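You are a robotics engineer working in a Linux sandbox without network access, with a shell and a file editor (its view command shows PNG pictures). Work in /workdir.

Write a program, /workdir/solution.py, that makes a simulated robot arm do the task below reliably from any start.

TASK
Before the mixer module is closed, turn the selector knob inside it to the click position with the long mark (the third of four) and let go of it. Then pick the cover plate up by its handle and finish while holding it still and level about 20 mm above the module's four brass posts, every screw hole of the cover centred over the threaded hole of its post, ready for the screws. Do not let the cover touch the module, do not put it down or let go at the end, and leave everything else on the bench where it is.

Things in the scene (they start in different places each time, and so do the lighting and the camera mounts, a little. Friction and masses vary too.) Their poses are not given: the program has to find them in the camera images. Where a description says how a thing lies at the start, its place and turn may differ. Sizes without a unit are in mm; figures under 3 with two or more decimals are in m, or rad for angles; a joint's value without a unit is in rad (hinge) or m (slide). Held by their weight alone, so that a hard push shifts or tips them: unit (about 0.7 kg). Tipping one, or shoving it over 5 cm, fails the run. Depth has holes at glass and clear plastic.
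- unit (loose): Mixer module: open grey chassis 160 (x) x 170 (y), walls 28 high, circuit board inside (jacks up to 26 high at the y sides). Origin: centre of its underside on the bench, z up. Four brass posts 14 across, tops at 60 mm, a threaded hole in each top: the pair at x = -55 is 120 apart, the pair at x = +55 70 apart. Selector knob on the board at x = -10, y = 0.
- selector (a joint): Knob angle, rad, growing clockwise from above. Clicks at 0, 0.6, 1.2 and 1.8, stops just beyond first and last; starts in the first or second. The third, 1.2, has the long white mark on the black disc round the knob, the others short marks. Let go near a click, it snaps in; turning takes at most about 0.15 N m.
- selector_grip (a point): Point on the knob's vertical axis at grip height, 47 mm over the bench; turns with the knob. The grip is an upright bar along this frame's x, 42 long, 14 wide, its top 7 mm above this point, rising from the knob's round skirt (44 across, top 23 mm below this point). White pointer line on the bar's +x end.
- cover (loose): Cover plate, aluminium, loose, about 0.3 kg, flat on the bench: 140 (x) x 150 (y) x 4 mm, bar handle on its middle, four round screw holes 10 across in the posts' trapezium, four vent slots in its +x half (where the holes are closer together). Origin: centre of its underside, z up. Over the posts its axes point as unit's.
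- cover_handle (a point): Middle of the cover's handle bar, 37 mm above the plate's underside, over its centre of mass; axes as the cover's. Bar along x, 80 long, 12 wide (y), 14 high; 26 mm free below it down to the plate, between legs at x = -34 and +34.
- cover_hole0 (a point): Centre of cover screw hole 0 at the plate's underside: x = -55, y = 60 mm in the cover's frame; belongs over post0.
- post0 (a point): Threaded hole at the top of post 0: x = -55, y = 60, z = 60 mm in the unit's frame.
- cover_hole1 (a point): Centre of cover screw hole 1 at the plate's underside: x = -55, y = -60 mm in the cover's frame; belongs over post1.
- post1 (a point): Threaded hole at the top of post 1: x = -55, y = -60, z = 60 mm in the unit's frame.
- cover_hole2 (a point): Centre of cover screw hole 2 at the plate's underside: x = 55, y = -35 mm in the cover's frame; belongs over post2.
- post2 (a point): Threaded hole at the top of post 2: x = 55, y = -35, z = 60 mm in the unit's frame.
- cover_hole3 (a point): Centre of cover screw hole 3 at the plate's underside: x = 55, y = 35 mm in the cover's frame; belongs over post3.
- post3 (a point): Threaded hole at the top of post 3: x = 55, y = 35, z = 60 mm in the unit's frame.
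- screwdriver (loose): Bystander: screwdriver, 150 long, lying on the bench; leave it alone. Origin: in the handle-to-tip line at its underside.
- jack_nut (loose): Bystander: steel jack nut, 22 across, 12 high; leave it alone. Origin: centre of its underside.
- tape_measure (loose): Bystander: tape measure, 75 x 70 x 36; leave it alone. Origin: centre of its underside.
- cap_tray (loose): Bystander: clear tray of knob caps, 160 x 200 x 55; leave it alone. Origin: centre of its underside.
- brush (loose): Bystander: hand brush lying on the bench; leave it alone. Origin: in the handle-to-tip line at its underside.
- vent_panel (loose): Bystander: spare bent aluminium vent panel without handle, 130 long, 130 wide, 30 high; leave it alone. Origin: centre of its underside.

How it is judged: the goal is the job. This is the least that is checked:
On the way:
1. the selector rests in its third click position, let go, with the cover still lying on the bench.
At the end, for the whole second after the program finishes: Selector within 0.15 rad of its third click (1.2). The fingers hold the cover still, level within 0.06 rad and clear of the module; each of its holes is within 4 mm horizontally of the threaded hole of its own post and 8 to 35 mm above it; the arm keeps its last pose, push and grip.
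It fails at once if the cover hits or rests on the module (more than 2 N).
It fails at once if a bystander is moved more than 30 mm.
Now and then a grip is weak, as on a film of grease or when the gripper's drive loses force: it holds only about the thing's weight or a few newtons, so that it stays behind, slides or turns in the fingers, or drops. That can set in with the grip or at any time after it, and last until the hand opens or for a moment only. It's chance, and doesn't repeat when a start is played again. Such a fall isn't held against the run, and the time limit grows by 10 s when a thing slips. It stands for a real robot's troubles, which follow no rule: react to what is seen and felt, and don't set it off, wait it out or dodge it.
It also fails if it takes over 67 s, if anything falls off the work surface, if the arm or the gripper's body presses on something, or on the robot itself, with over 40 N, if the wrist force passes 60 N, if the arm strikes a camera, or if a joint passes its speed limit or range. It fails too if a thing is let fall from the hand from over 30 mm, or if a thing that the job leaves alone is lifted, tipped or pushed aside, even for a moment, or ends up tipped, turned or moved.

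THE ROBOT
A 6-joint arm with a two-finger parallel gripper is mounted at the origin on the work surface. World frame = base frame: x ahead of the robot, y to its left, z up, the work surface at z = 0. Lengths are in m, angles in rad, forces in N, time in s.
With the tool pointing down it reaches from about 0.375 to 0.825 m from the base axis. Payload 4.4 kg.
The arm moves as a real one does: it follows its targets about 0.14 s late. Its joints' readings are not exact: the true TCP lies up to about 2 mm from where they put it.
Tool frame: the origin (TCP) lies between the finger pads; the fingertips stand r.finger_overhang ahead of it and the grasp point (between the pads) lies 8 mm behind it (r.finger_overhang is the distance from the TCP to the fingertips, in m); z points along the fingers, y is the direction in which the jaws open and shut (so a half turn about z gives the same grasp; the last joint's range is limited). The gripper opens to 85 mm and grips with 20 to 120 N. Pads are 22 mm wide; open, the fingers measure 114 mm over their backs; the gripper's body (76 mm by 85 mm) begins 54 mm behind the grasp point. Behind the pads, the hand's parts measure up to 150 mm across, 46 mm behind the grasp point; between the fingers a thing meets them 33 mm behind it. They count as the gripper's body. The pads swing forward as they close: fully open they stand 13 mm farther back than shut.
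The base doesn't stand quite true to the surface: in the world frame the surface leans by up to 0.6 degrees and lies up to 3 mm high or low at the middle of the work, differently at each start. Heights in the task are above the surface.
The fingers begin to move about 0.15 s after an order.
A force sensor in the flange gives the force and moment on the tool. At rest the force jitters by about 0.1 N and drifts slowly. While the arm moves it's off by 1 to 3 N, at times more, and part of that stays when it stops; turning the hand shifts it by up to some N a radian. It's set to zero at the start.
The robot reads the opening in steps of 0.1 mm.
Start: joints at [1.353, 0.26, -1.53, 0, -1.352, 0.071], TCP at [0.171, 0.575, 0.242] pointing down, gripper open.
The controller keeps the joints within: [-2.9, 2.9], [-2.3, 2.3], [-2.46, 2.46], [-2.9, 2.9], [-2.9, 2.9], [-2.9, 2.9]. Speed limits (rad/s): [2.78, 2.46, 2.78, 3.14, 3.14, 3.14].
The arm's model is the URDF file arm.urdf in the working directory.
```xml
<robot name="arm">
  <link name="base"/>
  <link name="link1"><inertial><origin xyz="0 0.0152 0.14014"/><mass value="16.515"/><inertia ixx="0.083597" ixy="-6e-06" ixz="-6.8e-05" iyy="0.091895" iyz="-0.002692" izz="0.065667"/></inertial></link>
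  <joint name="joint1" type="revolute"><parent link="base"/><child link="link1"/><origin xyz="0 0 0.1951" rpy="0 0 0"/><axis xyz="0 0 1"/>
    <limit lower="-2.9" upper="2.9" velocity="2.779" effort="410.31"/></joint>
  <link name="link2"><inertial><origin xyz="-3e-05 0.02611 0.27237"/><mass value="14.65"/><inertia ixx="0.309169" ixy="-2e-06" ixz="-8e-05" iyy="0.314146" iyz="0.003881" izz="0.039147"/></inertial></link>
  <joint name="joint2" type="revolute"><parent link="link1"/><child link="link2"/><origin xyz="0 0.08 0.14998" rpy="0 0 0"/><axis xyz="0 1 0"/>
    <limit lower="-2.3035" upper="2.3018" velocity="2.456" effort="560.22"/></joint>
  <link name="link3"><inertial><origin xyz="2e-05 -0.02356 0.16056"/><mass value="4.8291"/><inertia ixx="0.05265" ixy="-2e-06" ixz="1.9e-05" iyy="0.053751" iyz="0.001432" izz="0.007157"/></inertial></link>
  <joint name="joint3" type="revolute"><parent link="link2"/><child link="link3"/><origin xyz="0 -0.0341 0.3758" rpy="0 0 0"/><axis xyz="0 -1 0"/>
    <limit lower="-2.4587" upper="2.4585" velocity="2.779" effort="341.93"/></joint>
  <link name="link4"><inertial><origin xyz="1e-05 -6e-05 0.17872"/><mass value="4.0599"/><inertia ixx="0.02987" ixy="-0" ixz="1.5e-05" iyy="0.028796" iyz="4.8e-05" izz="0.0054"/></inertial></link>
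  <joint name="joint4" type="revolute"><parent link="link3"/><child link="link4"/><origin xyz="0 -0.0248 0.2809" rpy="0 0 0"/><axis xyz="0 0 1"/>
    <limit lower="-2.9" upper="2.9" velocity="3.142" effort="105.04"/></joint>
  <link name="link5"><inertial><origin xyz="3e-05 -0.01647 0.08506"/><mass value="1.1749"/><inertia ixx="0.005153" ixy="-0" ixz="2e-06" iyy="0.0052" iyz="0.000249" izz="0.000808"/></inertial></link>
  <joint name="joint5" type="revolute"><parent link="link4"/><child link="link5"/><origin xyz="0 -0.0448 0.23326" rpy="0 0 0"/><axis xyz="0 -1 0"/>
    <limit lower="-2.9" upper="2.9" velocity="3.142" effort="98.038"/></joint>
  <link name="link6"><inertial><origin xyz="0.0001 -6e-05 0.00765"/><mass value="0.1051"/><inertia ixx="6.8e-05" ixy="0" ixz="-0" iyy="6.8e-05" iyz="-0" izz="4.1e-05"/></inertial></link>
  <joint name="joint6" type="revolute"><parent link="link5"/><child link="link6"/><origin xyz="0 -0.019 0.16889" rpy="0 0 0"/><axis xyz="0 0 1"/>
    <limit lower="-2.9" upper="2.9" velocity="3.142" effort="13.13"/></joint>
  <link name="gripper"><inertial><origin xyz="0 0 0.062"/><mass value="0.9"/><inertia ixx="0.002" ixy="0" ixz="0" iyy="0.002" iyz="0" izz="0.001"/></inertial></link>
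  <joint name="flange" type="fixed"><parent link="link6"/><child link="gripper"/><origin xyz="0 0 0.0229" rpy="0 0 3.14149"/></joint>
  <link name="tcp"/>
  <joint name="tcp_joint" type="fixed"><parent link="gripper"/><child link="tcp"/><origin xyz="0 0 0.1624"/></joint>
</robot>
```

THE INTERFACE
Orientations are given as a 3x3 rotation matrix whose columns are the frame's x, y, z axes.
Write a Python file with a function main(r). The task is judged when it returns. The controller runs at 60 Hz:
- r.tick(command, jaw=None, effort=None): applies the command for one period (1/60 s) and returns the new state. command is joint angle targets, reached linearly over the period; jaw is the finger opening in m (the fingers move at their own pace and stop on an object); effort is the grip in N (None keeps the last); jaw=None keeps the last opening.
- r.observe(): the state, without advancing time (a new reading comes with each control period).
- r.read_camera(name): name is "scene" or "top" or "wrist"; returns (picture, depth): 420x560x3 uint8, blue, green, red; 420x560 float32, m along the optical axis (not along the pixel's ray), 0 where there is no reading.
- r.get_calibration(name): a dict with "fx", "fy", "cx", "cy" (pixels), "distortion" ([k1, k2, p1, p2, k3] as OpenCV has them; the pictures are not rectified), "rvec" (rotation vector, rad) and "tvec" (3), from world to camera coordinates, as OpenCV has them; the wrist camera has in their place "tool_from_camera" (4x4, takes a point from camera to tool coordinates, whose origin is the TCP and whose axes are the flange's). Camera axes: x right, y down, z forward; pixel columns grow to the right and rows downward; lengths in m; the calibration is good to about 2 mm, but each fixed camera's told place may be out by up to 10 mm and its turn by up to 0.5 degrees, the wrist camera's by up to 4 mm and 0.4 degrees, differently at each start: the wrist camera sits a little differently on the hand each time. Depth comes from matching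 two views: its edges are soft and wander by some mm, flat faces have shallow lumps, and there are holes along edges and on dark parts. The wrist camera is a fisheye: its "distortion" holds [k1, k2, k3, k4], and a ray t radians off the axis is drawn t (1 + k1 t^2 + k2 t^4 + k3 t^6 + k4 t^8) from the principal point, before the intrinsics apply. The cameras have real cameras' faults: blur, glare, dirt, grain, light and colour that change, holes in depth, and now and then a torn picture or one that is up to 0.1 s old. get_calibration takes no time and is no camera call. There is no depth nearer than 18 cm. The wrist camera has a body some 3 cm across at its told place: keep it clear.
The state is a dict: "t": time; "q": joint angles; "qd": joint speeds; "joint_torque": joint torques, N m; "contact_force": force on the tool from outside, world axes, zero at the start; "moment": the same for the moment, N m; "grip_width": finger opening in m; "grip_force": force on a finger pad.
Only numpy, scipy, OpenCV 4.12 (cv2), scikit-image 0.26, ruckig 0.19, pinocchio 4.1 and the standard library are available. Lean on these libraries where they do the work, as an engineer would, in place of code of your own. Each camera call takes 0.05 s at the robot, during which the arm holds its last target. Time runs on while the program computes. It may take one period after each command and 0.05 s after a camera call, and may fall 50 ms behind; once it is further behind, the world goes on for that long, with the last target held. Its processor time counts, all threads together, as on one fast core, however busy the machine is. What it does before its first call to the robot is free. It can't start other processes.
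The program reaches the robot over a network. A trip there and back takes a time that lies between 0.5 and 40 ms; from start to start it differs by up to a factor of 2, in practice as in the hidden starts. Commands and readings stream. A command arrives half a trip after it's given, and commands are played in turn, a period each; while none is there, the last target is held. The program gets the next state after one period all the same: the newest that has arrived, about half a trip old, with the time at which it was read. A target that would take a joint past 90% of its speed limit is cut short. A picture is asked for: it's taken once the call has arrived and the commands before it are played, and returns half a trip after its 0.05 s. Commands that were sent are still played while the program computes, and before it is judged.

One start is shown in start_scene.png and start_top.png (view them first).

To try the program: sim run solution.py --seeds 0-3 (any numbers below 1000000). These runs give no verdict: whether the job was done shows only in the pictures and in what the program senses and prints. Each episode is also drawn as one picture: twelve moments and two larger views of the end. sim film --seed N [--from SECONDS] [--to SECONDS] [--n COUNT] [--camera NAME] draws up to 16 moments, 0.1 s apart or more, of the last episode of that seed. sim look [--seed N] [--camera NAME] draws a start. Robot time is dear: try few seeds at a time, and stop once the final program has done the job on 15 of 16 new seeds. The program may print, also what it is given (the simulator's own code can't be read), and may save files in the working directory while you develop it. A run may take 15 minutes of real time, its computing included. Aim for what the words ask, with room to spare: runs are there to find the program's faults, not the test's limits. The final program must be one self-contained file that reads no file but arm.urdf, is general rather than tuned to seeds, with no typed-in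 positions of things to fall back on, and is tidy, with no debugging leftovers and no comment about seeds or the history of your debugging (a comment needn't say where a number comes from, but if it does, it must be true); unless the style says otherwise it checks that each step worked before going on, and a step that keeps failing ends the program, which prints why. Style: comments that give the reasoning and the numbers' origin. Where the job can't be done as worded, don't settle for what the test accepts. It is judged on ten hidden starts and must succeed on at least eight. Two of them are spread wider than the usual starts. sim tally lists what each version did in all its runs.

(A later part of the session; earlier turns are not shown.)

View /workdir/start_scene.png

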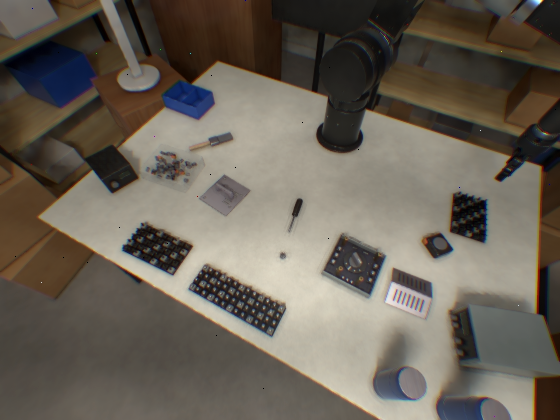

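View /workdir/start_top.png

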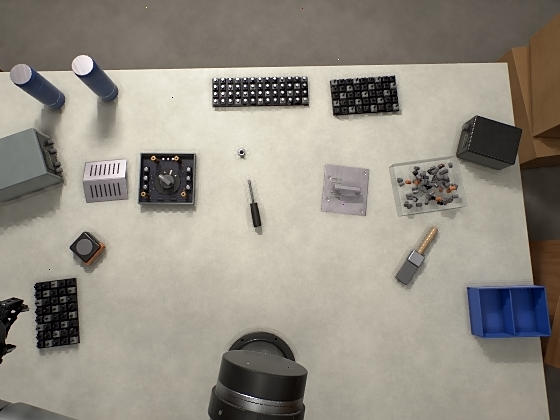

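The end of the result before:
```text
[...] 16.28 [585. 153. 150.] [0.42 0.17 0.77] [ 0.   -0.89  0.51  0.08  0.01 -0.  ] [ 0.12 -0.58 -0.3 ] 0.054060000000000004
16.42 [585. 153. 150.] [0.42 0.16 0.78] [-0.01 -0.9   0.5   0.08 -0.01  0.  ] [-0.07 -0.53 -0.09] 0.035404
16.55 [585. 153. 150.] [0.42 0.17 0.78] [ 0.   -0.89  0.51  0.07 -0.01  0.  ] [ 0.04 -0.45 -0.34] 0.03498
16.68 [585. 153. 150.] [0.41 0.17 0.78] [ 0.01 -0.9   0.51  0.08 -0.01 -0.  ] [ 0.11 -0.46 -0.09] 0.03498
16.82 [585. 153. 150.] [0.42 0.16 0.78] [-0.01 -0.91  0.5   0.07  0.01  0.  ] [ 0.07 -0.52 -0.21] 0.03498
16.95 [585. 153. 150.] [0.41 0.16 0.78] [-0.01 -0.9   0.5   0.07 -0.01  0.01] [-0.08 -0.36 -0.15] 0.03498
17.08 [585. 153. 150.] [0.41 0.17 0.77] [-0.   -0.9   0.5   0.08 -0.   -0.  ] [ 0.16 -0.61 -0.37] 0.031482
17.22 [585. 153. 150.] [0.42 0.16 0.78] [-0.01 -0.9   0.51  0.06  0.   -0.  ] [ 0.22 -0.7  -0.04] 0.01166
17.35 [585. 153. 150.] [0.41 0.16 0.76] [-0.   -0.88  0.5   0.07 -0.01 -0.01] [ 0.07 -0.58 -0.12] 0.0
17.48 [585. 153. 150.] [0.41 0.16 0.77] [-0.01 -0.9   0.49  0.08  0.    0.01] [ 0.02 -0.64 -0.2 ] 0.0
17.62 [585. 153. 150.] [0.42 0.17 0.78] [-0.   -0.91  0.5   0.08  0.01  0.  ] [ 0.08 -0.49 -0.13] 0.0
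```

```bash
cd /workdir; cat > solution.py <<'E'
"""Set a mixer module's selector to its long mark, then hold the cover over the module's posts.

1. The fixed cameras' depth tells roughly where the module and the cover are.
2. The wrist camera looks at the brass posts with the hand turned three ways. That gives the
   module's pose and also where the camera really sits on the hand.
3. The knob is turned, let go and checked by sight.
4. The cover is picked up and measured in the fingers. Since one camera measures both the posts
   and the held cover, what is left of that camera's error cancels between the two.
5. A cover that slips is put down and gripped afresh; one that drops is looked for again.

Poses are 4x4 matrices in the world frame unless said otherwise; lengths are in m, angles in rad.
Sizes come from the task's description, except where a comment says that they were measured.
"""
from collections import namedtuple
from itertools import combinations, permutations

import cv2
import numpy as np
import pinocchio as pin
import ruckig
from scipy import fft, ndimage
from scipy.optimize import least_squares
from scipy.spatial.transform import Rotation
from skimage.feature import peak_local_max

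cv2.setNumThreads(1)  # all threads' time is charged, so more of them gain nothing
MM = 1e-3
PERIOD = 1 / 60

# The module and the cover, each in its own frame.
PATTERN = np.array([[-55, 60], [-55, -60], [55, -35], [55, 35]]) * MM  # posts and screw holes
POST_TOP = 60 * MM
POSTS = np.c_[PATTERN, np.full(4, POST_TOP)]
KNOB_X, KNOB_TOP = -10 * MM, 54 * MM
CLICK = 0.6
DISC_TOP = 12 * MM  # the disc with the marks; measured from the marks' parallax
PLATE_TOP, HOLE_RADIUS = 4 * MM, 5 * MM
HANDLE_MIDDLE, HANDLE_TOP = 37 * MM, 44 * MM

# The fingertips stand 11 mm below the TCP, so on the knob they end 11 mm above its skirt and
# cover 19 mm of the bar. On the handle the pads' middle, 8 mm above the TCP, is at the bar's.
KNOB_TCP_HEIGHT = 46 * MM
HANDLE_TCP_HEIGHT = HANDLE_MIDDLE - 8 * MM
OPENING = 40 * MM  # 13 mm of room on each side of either bar, and the fingers stay clear of the posts
KNOB_GRIP = 40  # N; across 22 mm pads that carries several times the knob's 0.15 N m
COVER_GRIP = 80  # N; far above the 3 N weight, so that the cover does not swing on its handle
HOVER = 20 * MM
CARRY = 100 * MM  # the cover's underside: it can slide the pads' whole length and still clear the posts
TRIES = 4


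class Failure(Exception):
    """A step has kept failing; the message says which."""


# ---------------------------------------------------------------- poses

def frame(x=0.0, y=0.0, z=0.0, yaw=0.0):
    pose = np.eye(4)
    pose[:2, :2] = [[np.cos(yaw), -np.sin(yaw)], [np.sin(yaw), np.cos(yaw)]]
    pose[:3, 3] = x, y, z
    return pose


DOWN = np.diag([1.0, -1.0, -1.0, 1.0])  # the tool pointing down, its x along the frame's x
inv = np.linalg.inv


def wrap(angle):
    return (angle + np.pi) % (2 * np.pi) - np.pi


def yaw_of(pose):
    return np.arctan2(pose[1, 0], pose[0, 0])


def apply(pose, points):
    return points @ pose[:3, :3].T + pose[:3, 3]


def nudge(pose, step):
    """The pose shifted by step[:3] and turned by the rotation vector step[3:], in its own axes."""
    change = frame(*step[:3])
    change[:3, :3] = pin.exp3(np.asarray(step[3:], float))
    return pose @ change


def gap(a, b):
    """The distance and the angle between two poses."""
    change = inv(a) @ b
    return np.linalg.norm(change[:3, 3]), np.linalg.norm(pin.log3(change[:3, :3]))


def at_height(pose, z):
    raised = pose.copy()
    raised[2, 3] = z
    return raised


def fit_pose(errors, start, spread):
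    """Robust least squares on errors(pose), given in standard deviations, with a prior that the
    pose lies within `spread` (three lengths, three angles) of `start`."""
    spread = np.asarray(spread)
    fit = least_squares(lambda x: np.r_[errors(nudge(start, x * spread)), x], np.zeros(6),
                        loss="soft_l1", max_nfev=12, xtol=1e-3, ftol=1e-3)
    return nudge(start, fit.x * spread)


# ---------------------------------------------------------------- the arm

# Limits of a move: speed and acceleration of the TCP, then of the fastest joint. In trials the
# arm overshot a quick 50 mm move by 6 mm but a slow one by under 1 mm, hence the gentle pace.
Pace = namedtuple("Pace", "speed accel joint_speed joint_accel")
BRISK = Pace(0.7, 1.2, 2.0, 4.5)
LOADED = Pace(0.4, 0.6, 1.3, 2.2)
GENTLE = Pace(0.08, 0.16, 0.8, 1.6)
JOINT_RANGE = np.array([2.9, 2.3, 2.46, 2.9, 2.9, 2.9]) - 0.04  # with room for overshoot
BUMP = 12  # N; well over the sensor's 3 N error in motion and well under the 40 N limit


class Arm:
    def __init__(self, robot):
        self.model = pin.buildModelFromUrdf("arm.urdf")
        self.data = self.model.createData()
        self.tcp = self.model.getFrameId("tcp")
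        self.robot = robot
        self.state = robot.observe()
        self.target = np.array(self.state["q"])
        self.last_held_at = None

    def forward(self, q):
        pin.framesForwardKinematics(self.model, self.data, np.asarray(q))
        return self.data.oMf[self.tcp].homogeneous

    def hand(self):
        self.state = self.robot.observe()
        return self.forward(self.state["q"])

    def solve(self, pose, near=None):
        """Joint angles for a tool pose by damped Newton steps, or None if it is out of reach."""
        q = np.array(self.target if near is None else near)
        for _ in range(60):
            error = pin.log6(inv(self.forward(q)) @ pose).vector
            if np.abs(error).max() < 1e-5:
                q[5] = wrap(q[5])
                return q if np.all(np.abs(q) < JOINT_RANGE) else None
            jacobian = pin.computeFrameJacobian(self.model, self.data, q, self.tcp)
            step = np.linalg.solve(jacobian.T @ jacobian + 1e-6 * np.eye(6), jacobian.T @ error)
            q += step * min(1, 0.3 / np.abs(step).max())
        return None

    def reaches(self, *poses):
        return all(self.solve(pose) is not None for pose in poses)

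    def tick(self, q=None, jaw=None, effort=None):
        if q is not None:
            self.target = q
        self.state = self.robot.tick(self.target, jaw, effort)
        if self.has_bar():
            self.last_held_at = self.state["q"]

    def has_bar(self):
        """Whether the opening fits the 12 mm handle or the 14 mm knob."""
        return 8 * MM < self.state["grip_width"] < 18 * MM

    def move(self, pose, pace=BRISK, straight=False, bump=None):
        """Go to a tool pose, straight or by the joints. With `bump`, stop once the force has
        changed by that much, and return False."""
        goal = self.solve(pose)
        if goal is None:
            raise Failure(f"the arm cannot reach {pose[:3, 3].round(3)}")
        first, start = self.target, self.forward(self.target)
        length = max(gap(start, pose)[0], 1e-4)
        sweep = max(np.abs(goal - first).max(), 1e-4)
        shares = self.timing(min(pace.speed / length, pace.joint_speed / sweep),
                             min(pace.accel / length, pace.joint_accel / sweep))
        path = [first + share * (goal - first) for share in shares]
        if straight:
            turn = pin.log3(start[:3, :3].T @ pose[:3, :3])
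            step = np.r_[(inv(start) @ pose)[:3, 3], turn]
            path = [self.solve(nudge(start, share * step), q) for share, q in zip(shares, path)]
            if any(q is None for q in path):
                raise Failure(f"there is no straight way to {pose[:3, 3].round(3)}")
        force = np.array(self.robot.observe()["contact_force"])
        for q in path + [goal] * 9:  # the arm follows nine periods late
            self.tick(q)
            if bump and np.linalg.norm(self.state["contact_force"] - force) > bump:
                self.tick(np.array(self.state["q"]))
                return False
        return True

    @staticmethod
    def timing(speed, accel):
        """A jerk-limited run from 0 to 1, sampled at the control rate."""
        request, run = ruckig.InputParameter(1), ruckig.Trajectory(1)
        request.current_position, request.target_position = [0.0], [1.0]
        request.max_velocity, request.max_acceleration = [speed], [accel]
        request.max_jerk = [accel / 0.15]
        ruckig.Ruckig(1).calculate(request, run)
        return [run.at_time(t)[0][0] for t in np.arange(PERIOD, run.duration, PERIOD)]

    def settle(self):
        """Wait until the hand has rested for longer than a picture can be old (0.1 s)."""
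        recent = []
        for _ in range(75):
            self.tick()
            recent.append(self.forward(self.state["q"]))
            if len(recent) > 8:
                shift, turn = gap(recent[-9], recent[-1])
                if shift < 0.25 * MM and turn < 0.0015:
                    return

    def trim(self, pose):
        """The joints come to rest up to 2 mrad off their targets; offset the targets by that."""
        self.settle()
        if gap(self.hand(), pose)[0] > 0.7 * MM:
            self.move(pose @ inv(self.hand()) @ self.forward(self.target), GENTLE)
            self.settle()

    def jaws(self, opening, effort=None):
        """Order the fingers and wait until they have stopped."""
        widths = []
        for count in range(90):
            self.tick(jaw=opening, effort=effort)
            widths.append(self.state["grip_width"])
            if count > 20 and np.ptp(widths[-7:]) < 0.25 * MM:  # they start 0.15 s late
                return


# ---------------------------------------------------------------- rough search, fixed cameras

def intrinsics(calibration):
    return np.array([[calibration["fx"], 0, calibration["cx"]],
                     [0, calibration["fy"], calibration["cy"]], [0, 0, 1]])


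def module_relief(x, y):
    """Heights in the module's frame, and the area over which they are compared."""
    inside = (abs(x) < 80 * MM) & (abs(y) < 85 * MM)
    height = inside * 16 * MM  # the board with its parts, on average
    height[inside & ((abs(x) > 76 * MM) | (abs(y) > 81 * MM))] = 28 * MM
    height[np.hypot(x - KNOB_X, y) < 22 * MM] = 34 * MM  # skirt and bar, on average
    for px, py in PATTERN:
        height[np.hypot(x - px, y - py) < 7 * MM] = POST_TOP
    return height, (abs(x) < 100 * MM) & (abs(y) < 105 * MM)


def cover_relief(x, y):
    height = ((abs(x) < 70 * MM) & (abs(y) < 75 * MM)) * PLATE_TOP
    height[(abs(x) < 40 * MM) & (abs(y) < 6 * MM)] = HANDLE_TOP
    return height, (abs(x) < 75 * MM) & (abs(y) < 80 * MM)


class Survey:
    """Matches the two reliefs, at every turn, against height maps of the bench within reach."""
    CELL = 4 * MM  # about one pixel of the fixed cameras
    SHAPE = (288, 480)
    CORNER = np.array([-0.15, -0.96])

    def __init__(self):
        x, y = np.meshgrid(*(fft.fftfreq(n, 1 / n) * self.CELL for n in self.SHAPE), indexing="ij")
        self.templates = {}
        for name, relief, span in (("module", module_relief, 2 * np.pi), ("cover", cover_relief, np.pi)):
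            self.templates[name] = []
            for yaw in np.arange(0, span, np.pi / 18):
                cos, sin = np.cos(yaw), np.sin(yaw)
                height, area = relief(cos * x + sin * y, cos * y - sin * x)
                height = ndimage.gaussian_filter(height, 0.8, mode="wrap") * area  # depth's edges are soft
                spectra = [fft.rfft2((a / np.sum(height ** 2)).astype("f4")).conj() for a in (height, area)]
                self.templates[name].append((yaw, *spectra))
        radius = np.hypot(*(np.indices(self.SHAPE) * self.CELL + self.CORNER[:, None, None]))
        self.in_reach = (radius > 0.33) & (radius < 0.84)

    def height_map(self, robot, camera):
        """Heights above the bench (0 where unseen), and the bench as z = plane . (x, y, 1)."""
        calibration = robot.get_calibration(camera)
        depth = np.array([robot.read_camera(camera)[1] for _ in range(2)])
        depth = depth.sum(0) / np.maximum((depth > 0).sum(0), 1)
        rows, columns = np.nonzero(depth)
        rays = cv2.undistortPoints(np.c_[columns, rows].astype("f4")[:, None], intrinsics(calibration),
                                   np.asarray(calibration["distortion"]))[:, 0]
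        points = np.c_[rays, np.ones(len(rays))] * depth[rows, columns, None] - calibration["tvec"]
        points = points @ Rotation.from_rotvec(calibration["rvec"]).as_matrix()
        cells = np.round((points[:, :2] - self.CORNER) / self.CELL).astype(int)
        inside = np.all((cells >= 0) & (cells < self.SHAPE), axis=1)
        points, cells = points[inside], np.ravel_multi_index(cells[inside].T, self.SHAPE)
        ground, plane = np.c_[points[:, :2], np.ones(len(points))], np.zeros(3)
        for band in np.array([30, 12, 7, 5]) * MM:
            bench = np.flatnonzero(np.abs(points[:, 2] - ground @ plane) < band)[::10]
            plane = np.linalg.lstsq(ground[bench], points[bench, 2], rcond=None)[0]
        heights = np.clip(points[:, 2] - ground @ plane, -10 * MM, 80 * MM)
        size = np.prod(self.SHAPE)
        mean = np.bincount(cells, heights, size) / np.maximum(np.bincount(cells, minlength=size), 1)
        return mean.reshape(self.SHAPE).astype("f4")

    def candidates(self, robot):
        """For "module" and "cover", likely poses, the best first. Both cameras are asked, as
        glare can blank the cover in either one's depth."""
        scored = {name: [] for name in self.templates}
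        for camera in ("top", "scene"):
            heights = self.height_map(robot, camera)
            linear, square = fft.rfft2(heights), fft.rfft2(heights ** 2)
            for name, templates in self.templates.items():
                # 1 - (squared misfit) / (squared relief): 1 for a perfect match, 0 on bare bench.
                scores = np.array([fft.irfft2(2 * linear * height - square * area, self.SHAPE)
                                   for _, height, area in templates])
                best = scores.max(0) * self.in_reach
                for i, j in peak_local_max(best, 15, threshold_abs=0.2, num_peaks=3):
                    x, y = self.CORNER + np.array([i, j]) * self.CELL
                    scored[name].append((best[i, j], frame(x, y, 0, templates[scores[:, i, j].argmax()][0])))
        found = {name: [] for name in scored}
        for name, poses in scored.items():
            for _, pose in sorted(poses, key=lambda entry: -entry[0]):
                if all(gap(pose, other)[0] > 60 * MM for other in found[name]):
                    found[name].append(pose)
        return found


# ---------------------------------------------------------------- fine measuring, wrist camera

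View = namedtuple("View", "picture depth hand")
Sighting = namedtuple("Sighting", "hand posts pixels")
PIXEL = 0.5 * MM  # of rectified pictures; about the wrist camera's own at its working distance


def match_pattern(spots):
    """Fit the trapezium to at least three of the spots (x, y, score), as dirt may hide one.
    Returns the pattern's planar pose, or None."""
    place, pattern = spots[:, 0] + 1j * spots[:, 1], PATTERN @ [1, 1j]
    best, best_score = None, 0
    for a, b in combinations(range(4), 2):
        for i, j in permutations(range(len(spots)), 2):
            turn = (place[j] - place[i]) / (pattern[b] - pattern[a])
            if abs(abs(turn) - 1) > 0.05:  # the plane's height may be 10 mm off, seen from 220 mm
                continue
            centre = place[i] - turn * pattern[a]
            misses = np.abs((centre + turn * pattern)[:, None] - place)
            hit = misses.min(1) < 2.5 * MM
            score = spots[misses.argmin(1)[hit], 2].sum()
            if hit.sum() >= 3 and score > best_score:
                best, best_score = frame(centre.real, centre.imag, 0, np.angle(turn)), score
    return best


def cover_edges():
    """Points on the cover's edges, with each edge's outward normal there."""
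    points, normals = [], []

    def rectangle(x, y, z, half_x, half_y, spacing):
        for nx, ny in ((1, 0), (-1, 0), (0, 1), (0, -1)):
            half = (half_y if nx else half_x) - 2 * MM
            for along in np.linspace(-half, half, int(2 * half / spacing) + 2):
                points.append((x + nx * half_x + ny * along, y + ny * half_y + nx * along, z))
                normals.append((nx, ny, 0))

    rectangle(0, 0, PLATE_TOP, 70 * MM, 75 * MM, 4 * MM)
    rectangle(0, 0, HANDLE_TOP, 40 * MM, 6 * MM, 6 * MM)
    for x, y in PATTERN:
        for angle in np.linspace(0, 2 * np.pi, 24, endpoint=False):
            normals.append((np.cos(angle), np.sin(angle), 0))
            points.append((x + HOLE_RADIUS * np.cos(angle), y + HOLE_RADIUS * np.sin(angle), PLATE_TOP))
    return np.array(points), np.array(normals, float)


EDGE_POINTS, EDGE_NORMALS = cover_edges()


class WristCamera:
    def __init__(self, arm):
        calibration = arm.robot.get_calibration("wrist")
        self.arm = arm
        self.matrix = intrinsics(calibration)
        self.distortion = np.asarray(calibration["distortion"], float)
        self.told_mount = np.array(calibration["tool_from_camera"])
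        self.mount = self.told_mount

    def view(self):
        before = self.arm.hand()
        picture, depth = self.arm.robot.read_camera("wrist")
        return View(picture.astype("f4"), depth, before)

    def project(self, hand, points, mount=None):
        local = apply(inv(hand @ (self.mount if mount is None else mount)), points)
        rays = (local[..., :2] / local[..., 2:]).reshape(-1, 1, 2)
        return cv2.fisheye.distortPoints(rays, self.matrix, self.distortion).reshape(*points.shape[:-1], 2)

    def sample(self, view, points):
        """The picture's colours at a 2-d array of world points."""
        return cv2.remap(view.picture, self.project(view.hand, points).astype("f4"), None,
                         cv2.INTER_LINEAR, borderMode=cv2.BORDER_REPLICATE)

    def rectify(self, view, plane, half):
        """The picture laid on a pose's xy plane, `half` pixels each way; rows along x, columns along y."""
        x, y = np.mgrid[-half:half + 1, -half:half + 1] * PIXEL
        return self.sample(view, apply(plane, np.dstack([x, y, 0 * x])))

    # ---- the module

    def spot_module(self, view, guess):
        """The module's rough pose from the four brass rings, or None."""
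        half = 260
        blue, green, red = cv2.split(self.rectify(view, guess @ frame(z=POST_TOP), half))
        yellow = np.clip(np.minimum(red, 1.3 * green) - blue, 0, None) / (red + 30)
        radius = np.hypot(*np.mgrid[-19:20, -19:20]) * PIXEL
        ring = (radius > 3.5 * MM) & (radius < 6.5 * MM)
        rest = (radius < 2.5 * MM) | ((radius > 7.5 * MM) & (radius < 9.5 * MM))
        score = cv2.filter2D(yellow, -1, ring / ring.sum() - rest / rest.sum())
        peaks = peak_local_max(score, 12, threshold_abs=0.04, num_peaks=10)
        found = match_pattern(np.c_[(peaks - half) * PIXEL, score[tuple(peaks.T)]])
        return None if found is None else guess @ found

    def sight_posts(self, view, module, which=range(4)):
        """The pixels of those threaded holes that show within 4 mm of where they are expected.
        Only a post's top is matched, since its side shows on one side and would bias the match."""
        radius = np.hypot(*np.mgrid[-12:13, -12:13]) * PIXEL
        template = np.clip((radius - 3 * MM) / MM + 0.5, 0, 1).astype("f4")  # hole: 6 mm, measured
        mask = (radius < 6 * MM).astype("f4")
        posts, pixels = [], []
        for post in which:
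            top = module @ frame(*POSTS[post])
            red = np.ascontiguousarray(self.rectify(view, top, 21)[..., 2])
            score = np.nan_to_num(cv2.matchTemplate(red, template, cv2.TM_CCOEFF_NORMED, mask=mask), posinf=0)
            i, j = np.unravel_index(score.argmax(), score.shape)
            if score[i, j] < 0.7 or min(i, j) == 0 or max(i, j) == len(score) - 1:
                continue
            offset = [k - 9 + (a - c) / (2 * (a - 2 * b + c))  # the top of a parabola through the peak
                      for k, (a, b, c) in ((i, score[i - 1:i + 2, j]), (j, score[i, j - 1:j + 2]))]
            posts.append(post)
            pixels.append(self.project(view.hand, apply(top, np.array([[*offset, 0]]) * PIXEL))[0])
        return Sighting(view.hand, posts, np.array(pixels))

    def post_errors(self, sightings, module, mount=None):
        """In standard deviations of half a pixel."""
        return np.concatenate([(self.project(s.hand, apply(module, POSTS[s.posts]), mount) - s.pixels).ravel()
                               for s in sightings]) / 0.5

    def calibrate(self, sightings, guess):
        """Fit the module's pose and the camera's mount together; returns the pose. The priors are
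        about half the stated bounds: 0.6 degrees of lean, 4 mm and 0.4 degrees for the mount."""
        spread = np.array([0.02, 0.02, 0.003, 0.006, 0.006, 0.1] + [0.0025] * 3 + [0.004] * 3)

        def poses(x):
            step = x * spread
            return nudge(guess, step[:6]), nudge(self.told_mount, step[6:])

        fit = least_squares(lambda x: np.r_[self.post_errors(sightings, *poses(x)), x], np.zeros(12),
                            loss="soft_l1", max_nfev=25, ftol=1e-4)
        module, self.mount = poses(fit.x)
        return module

    def stripe(self, view, centre, angles, near, far):
        """For each angle, how much brighter than both its flanks a radial stripe is. Pointer and
        marks are about 3 mm wide (measured). The logarithm makes shade matter little."""
        radii = np.linspace(near, far, 8)
        cos, sin = np.cos(angles)[:, None], np.sin(angles)[:, None]
        left, middle, right = (
            np.log(10 + self.sample(view, apply(centre, np.dstack(
                [radii * cos - side * sin, radii * sin + side * cos, 0 * radii * cos]))).mean(2))
            for side in (-3 * MM, 0, 3 * MM))
        return (middle - np.maximum(left, right)).mean(1)

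    def read_selector(self, views, module):
        """The directions of the pointer and of the long mark in the module's frame, or None.
        Their radii were measured in wrist pictures."""
        angles = np.arange(-np.pi, np.pi, 0.01)
        knob, disc = (module @ frame(KNOB_X, 0, z) for z in (KNOB_TOP, DISC_TOP))
        pointer = np.mean([self.stripe(view, knob, angles, 6 * MM, 18 * MM) for view in views], 0)
        mark = np.mean([self.stripe(view, disc, angles, 27 * MM, 39 * MM) for view in views], 0)
        pointer, mark = (ndimage.gaussian_filter1d(s, width, mode="wrap") for s, width in ((pointer, 5), (mark, 2)))
        if min(pointer.max(), mark.max()) < 0.1:
            return None
        return angles[pointer.argmax()], angles[mark.argmax()]

    # ---- the cover

    def planes(self, view, near):
        """Up to three flat faces around a point, the largest first, each as a pose on the face:
        the bench, and the plate if it has come to lie on something."""
        rows, columns = (4 * index for index in np.nonzero(view.depth[::4, ::4]))
        rays = cv2.fisheye.undistortPoints(np.c_[columns, rows].astype(float)[:, None], self.matrix, self.distortion)
        points = np.c_[rays[:, 0], np.ones(len(rows))] * view.depth[rows, columns, None]
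        points = apply(view.hand @ self.mount, points)
        points = points[np.linalg.norm(points[:, :2] - near, axis=1) < 0.2]
        random = np.random.default_rng(0)
        for _ in range(3):
            if len(points) < 200:
                return
            ground = np.c_[points[:, :2] - near, np.ones(len(points))]
            triples = random.integers(len(points), size=(200, 3))
            trials = (np.linalg.pinv(ground[triples]) @ points[triples, 2, None])[..., 0]
            close = np.abs(trials @ ground.T - points[:, 2]) < 1.5 * MM
            face = close[close.sum(1).argmax()]
            slope_x, slope_y, z = np.linalg.lstsq(ground[face], points[face, 2], rcond=None)[0]
            lean = Rotation.align_vectors([[-slope_x, -slope_y, 1]], [[0, 0, 1]])[0]
            yield nudge(frame(*near, z), np.r_[0, 0, 0, lean.as_rotvec()])
            points = points[np.abs(ground @ [slope_x, slope_y, z] - points[:, 2]) > 3 * MM]

    def spot_cover(self, view, plane):
        """The cover's rough pose from its screw holes, if its top lies near the plane; or None.
        A hole may be lighter or darker than the plate, so gradients count with doubled angles;
        the plate's brushing, which runs one way, then cancels round a circle."""
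        half = 340
        grey = cv2.GaussianBlur(np.log(10 + self.rectify(view, plane, half).mean(2)), (0, 0), 1)
        along, across = np.gradient(grey)
        weight = 1 / (along ** 2 + across ** 2 + 0.012 ** 2)
        x, y = np.mgrid[-13:14, -13:14] * PIXEL
        ring = np.exp(-((np.hypot(x, y) - HOLE_RADIUS) / (0.7 * MM)) ** 2)
        ring, doubled = ring / ring.sum(), 2 * np.arctan2(y, x)
        score = (cv2.filter2D((along ** 2 - across ** 2) * weight, -1, ring * np.cos(doubled))
                 + cv2.filter2D(2 * along * across * weight, -1, ring * np.sin(doubled)))
        peaks = peak_local_max(score, 12, threshold_abs=0.18, num_peaks=14)
        found = match_pattern(np.c_[(peaks - half) * PIXEL, score[tuple(peaks.T)]])
        return None if found is None else plane @ found @ frame(z=-PLATE_TOP)

    def fit_cover(self, view, start, spread, visible=slice(None)):
        """Pull the cover's edges onto the picture's, searching ever closer. Returns the pose and
        the share of edge points that have an edge within 0.6 mm."""
        points, normals, cover = EDGE_POINTS[visible], EDGE_NORMALS[visible], start
        for reach in (4 * MM, 2.5 * MM, 1.5 * MM):
            offsets, seen = self.edge_offsets(view, cover, points, normals, reach)
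            if seen.sum() < 20:
                return start, 0.0
            edges = (points + offsets[:, None] * normals)[seen]
            pixels = self.project(view.hand, apply(cover, edges))
            tangents = self.project(view.hand, apply(cover, edges + np.cross(normals[seen], [0, 0, MM]))) - pixels
            across = tangents[:, ::-1] * [1, -1] / np.linalg.norm(tangents, axis=1)[:, None]

            def errors(pose):
                return ((self.project(view.hand, apply(pose, points[seen])) - pixels) * across).sum(1) / 0.5

            cover = fit_pose(errors, start, spread)
        offsets, seen = self.edge_offsets(view, cover, points, normals, 3 * MM)
        return cover, np.mean(seen & (np.abs(offsets) < 0.6 * MM))

    def edge_offsets(self, view, cover, points, normals, reach):
        """How far along each normal the strongest edge lies, and whether there is one."""
        step = 0.2 * MM
        offsets = np.arange(-reach - MM, reach + MM + step / 2, step)
        lines = points[:, None] + offsets[:, None] * normals[:, None]
        sideways = np.cross(normals, [0, 0, 0.5 * MM])[:, None]
        grey = np.mean([self.sample(view, apply(cover, lines + k * sideways)).mean(2) for k in (-1, 0, 1)], 0)
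        slope = np.abs(ndimage.gaussian_filter1d(np.log(10 + grey), 1.5, order=1))[:, 5:-5]
        offsets = offsets[5:-5]
        best = (slope * np.exp(-0.5 * (offsets / reach) ** 2)).argmax(1)  # the nearer of two like edges
        return offsets[best], slope[np.arange(len(best)), best] > 0.006


# ---------------------------------------------------------------- the job
E
cat > t1.py <<'E'
from solution import *
import pickle,glob,time
np.set_printoptions(linewidth=200,suppress=True,precision=2)
class R:
    def __init__(s,D): s.D=D
    def observe(s): return {'q':s.D['v'][0][2]}
    def get_calibration(s,n): return s.D['cal']
def six(T): return np.r_[T[:3,3],pin.log3(T[:3,:3])]*1e3
rows=[]
for f in sorted(glob.glob('d/w_*')):
    D=pickle.load(open(f,'rb'));arm=Arm(R(D));cam=WristCamera(arm)
    V=[View(v[1][0].astype('f4'),v[1][1],arm.forward(v[2])) for v in D['v']]
    g=frame(D['u'][1],D['u'][2],0,D['u'][3]);S=[];t=time.time()
    for v in V[:4]:
        m=cam.spot_module(v,g);S.append(cam.sight_posts(v,m));print(six(m),S[-1].posts)
    m=cam.calibrate(S,m);print('mod',six(m),'mount',six(inv(cam.told_mount)@cam.mount),time.time()-t);print(cam.post_errors(S,m)/2)
    print([np.array(cam.read_selector([v],m)) for v in V[:4]])
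    row=[np.mean([cam.rectify(v,m@frame(KNOB_X,0,z),100) for v in V[:4]],0)*2 for z in (.008,.012,.016,.054)]
    row=[np.vstack([np.hstack(row[:2]),np.hstack(row[2:])])];A=[]
    for v in V[4:]:
        t=time.time()
        for p in cam.planes(v,np.array(D['cv'][1:3])):
            c=cam.spot_cover(v,p)
            if c is None: print('none',six(p));continue
            c2,s=cam.fit_cover(v,c,[.005,.005,.005,.005,.005,.05]);print(six(c),six(c2),round(s,2),round(time.time()-t,2));A.append(c2);break
    for z in (.004,.044): row.append(np.mean([cam.rectify(v,c@frame(z=z),201)[:402,:402] for v,c in zip(V[4:],A)],0)*1.3)
    rows.append(np.hstack(row))
cv2.imwrite('m.png',np.vstack(rows))
E
python3 t1.py
```

View /workdir/m.png

```text
[602.25 160.32   0.     0.    -0.   -99.83] [0, 1, 2, 3]
[ 603.2   160.15    0.      0.     -0.   -100.45] [0, 1, 2, 3]
[ 602.15  159.85    0.      0.     -0.   -104.28] [0, 1, 2, 3]
[603.13 159.64   0.     0.    -0.   -96.  ] [0, 1, 2, 3]
mod [ 602.41  159.58    0.2     5.28   -3.54 -103.92] mount [0.01 1.13 0.75 4.64 2.18 0.65] 0.3904387950897217
[-0.13 -0.24  0.39 -0.06  0.15 -0.71 -0.04 -0.65  0.36 -0.03 -0.05  0.29 -0.33  0.74  0.41  0.74 -0.03 -0.09 -0.08  0.22 -0.   -0.17 -0.06 -0.17 -0.12  0.08 -0.04  0.02 -0.11  0.05 -0.05 -0.05]
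[array([ 0.32, -0.3 ]), array([ 0.3, -0.3]), array([ 0.29, -0.32]), array([ 0.31, -0.28])]
[  554.39  -187.03    -6.24    12.85    -2.92 -1342.75] [  554.66  -188.07    -2.37     8.83    -9.19 -1342.35] 0.74 0.23
[  555.42  -188.01    -4.76    14.03    -5.1  -1347.66] [  555.98  -188.64    -0.49     7.98    -9.57 -1343.71] 0.75 0.21
[  555.63  -188.78    -5.4     15.15    -3.24 -1338.74] [  555.74  -188.65    -1.64     6.28    -7.57 -1341.74] 0.68 0.21
[  556.37  -187.55    -5.37    12.1     -2.46 -1337.8 ] [  555.26  -188.42    -1.4     20.38   -20.33 -1343.26] 0.85 0.23
[ 602.58 -158.83    0.      0.      0.     67.69] [0, 1, 2, 3]
[ 602.58 -159.33    0.      0.      0.     67.69] [0, 1, 2, 3]
[ 600.85 -155.58    0.      0.      0.     67.98] [0, 1, 2, 3]
[ 599.1  -161.85    0.      0.      0.     72.21] [0, 1, 2, 3]
mod [ 598.81 -158.32   -2.2     8.72    0.79   62.31] mount [-1.69  2.96 -0.41 -0.66  3.18  0.99] 0.32644057273864746
[ 0.1  -0.15  0.26  0.15  0.31 -0.03  0.22  0.    0.06  0.01 -0.33  0.16 -0.42  0.89 -0.06  0.9   0.01 -0.4   0.08  0.32  0.16 -0.19  0.09 -0.28 -0.15 -0.28  0.1  -0.18 -0.22 -0.15 -0.19  0.03]
[array([ 0.92, -0.29]), array([ 0.9, -0.3]), array([ 0.91, -0.32]), array([ 0.92, -0.27])]
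[ 529.25   94.13   -4.58   17.44   -4.36 1827.66] [ 530.14   92.97   -1.11   15.27   -7.23 1824.19] 0.75 0.21
[ 531.     93.93   -3.07   15.04   -8.62 1825.77] [ 531.84   93.52    0.52   13.97   -1.53 1825.86] 0.75 0.2
[ 530.02   93.39   -3.84   10.53   -4.35 1828.73] [ 531.43   93.11   -0.81   16.26    8.46 1825.52] 0.78 0.22
[ 531.27   94.65   -3.62   16.36  -11.66 1827.65] [ 531.36   93.52   -0.34   16.22  -11.21 1826.32] 0.73 0.22
[413.85 323.8    0.     0.     0.   141.54] [0, 1, 2, 3]
[415.28 324.05   0.     0.     0.   141.82] [0, 1, 2, 3]
[414.25 324.37   0.     0.     0.   141.54] [0, 1, 2, 3]
[415.19 323.27   0.     0.     0.   141.68] [0, 1, 2, 3]
mod [414.18 323.72  -0.29   0.83   3.97 144.08] mount [0.14 2.09 0.32 6.44 1.37 0.43] 0.31945180892944336
[-0.1  -0.2   0.34 -0.12  0.41 -0.61 -0.16 -0.69  0.4   0.07 -0.15  0.11 -0.15  0.63  0.18  0.81 -0.03 -0.13 -0.27 -0.02  0.11  0.2  -0.04 -0.21  0.05 -0.07 -0.22  0.01  0.    0.02 -0.15  0.18]
[array([ 0.31, -0.32]), array([ 0.3 , -0.31]), array([ 0.3 , -0.32]), array([ 0.3, -0.3])]
[ 464.72 -300.02   -3.19    4.49    1.07   58.03] [ 465.65 -300.19    0.71    7.67    0.63   56.9 ] 0.75 0.21
[ 465.21 -301.01   -2.34    3.65   -0.06   53.67] [ 465.87 -300.72    1.62    2.12   -4.63   56.51] 0.69 0.2
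[ 465.21 -300.51   -3.27    7.84    4.87   58.03] [ 465.23 -300.25    0.31    0.49    3.19   56.51] 0.76 0.19
[ 464.47 -300.27   -3.49    0.77    3.02   53.89] [ 465.21 -300.63    0.27    6.94    3.24   54.97] 0.79 0.22
[481.04 269.71   0.     0.    -0.   -97.29] [0, 1, 2, 3]
[482.25 269.75   0.     0.    -0.   -98.23] [0, 1, 2, 3]
[483.46 269.29   0.     0.    -0.   -97.92] [0, 1, 2, 3]
[ 481.78  271.13    0.      0.     -0.   -101.66] [0, 1, 2, 3]
mod [ 483.28  270.5     2.81    3.15    3.12 -100.56] mount [-0.63  0.93  3.46  8.83 -0.24 -0.29] 0.34792280197143555
[-0.29 -0.22  0.11 -0.06  0.18 -0.8  -0.26 -0.69  0.45 -0.06 -0.08  0.16 -0.12  0.49  0.28  0.62  0.12 -0.07 -0.23  0.02  0.19  0.2  -0.2  -0.16  0.2  -0.03 -0.18 -0.   -0.    0.03 -0.12  0.11]
[array([ 0.3 , -0.32]), array([ 0.3 , -0.31]), array([ 0.3 , -0.32]), array([ 0.3, -0.3])]
[ 583.05 -306.66   -2.86   13.63   -2.07  753.33] [ 583.07 -306.5     0.13   13.95   -2.32  757.25] 0.79 0.2
[ 582.85 -306.47   -1.91   12.87   -2.85  767.95] [ 583.27 -307.38    1.28   14.39   -4.44  756.29] 0.81 0.21
[ 582.77 -306.93   -3.29   16.19    6.47  756.32] [ 582.61 -306.55   -0.38    0.62   -4.88  758.04] 0.74 0.21
[ 581.87 -305.97   -3.21    6.68   -2.49  767.85] [ 582.84 -307.05   -0.65   21.8     4.97  757.91] 0.88 0.21
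[ WARN:0@6.580] global loadsave.cpp:1063 imwrite_ Unsupported depth image for selected encoder is fallbacked to CV_8U.
```

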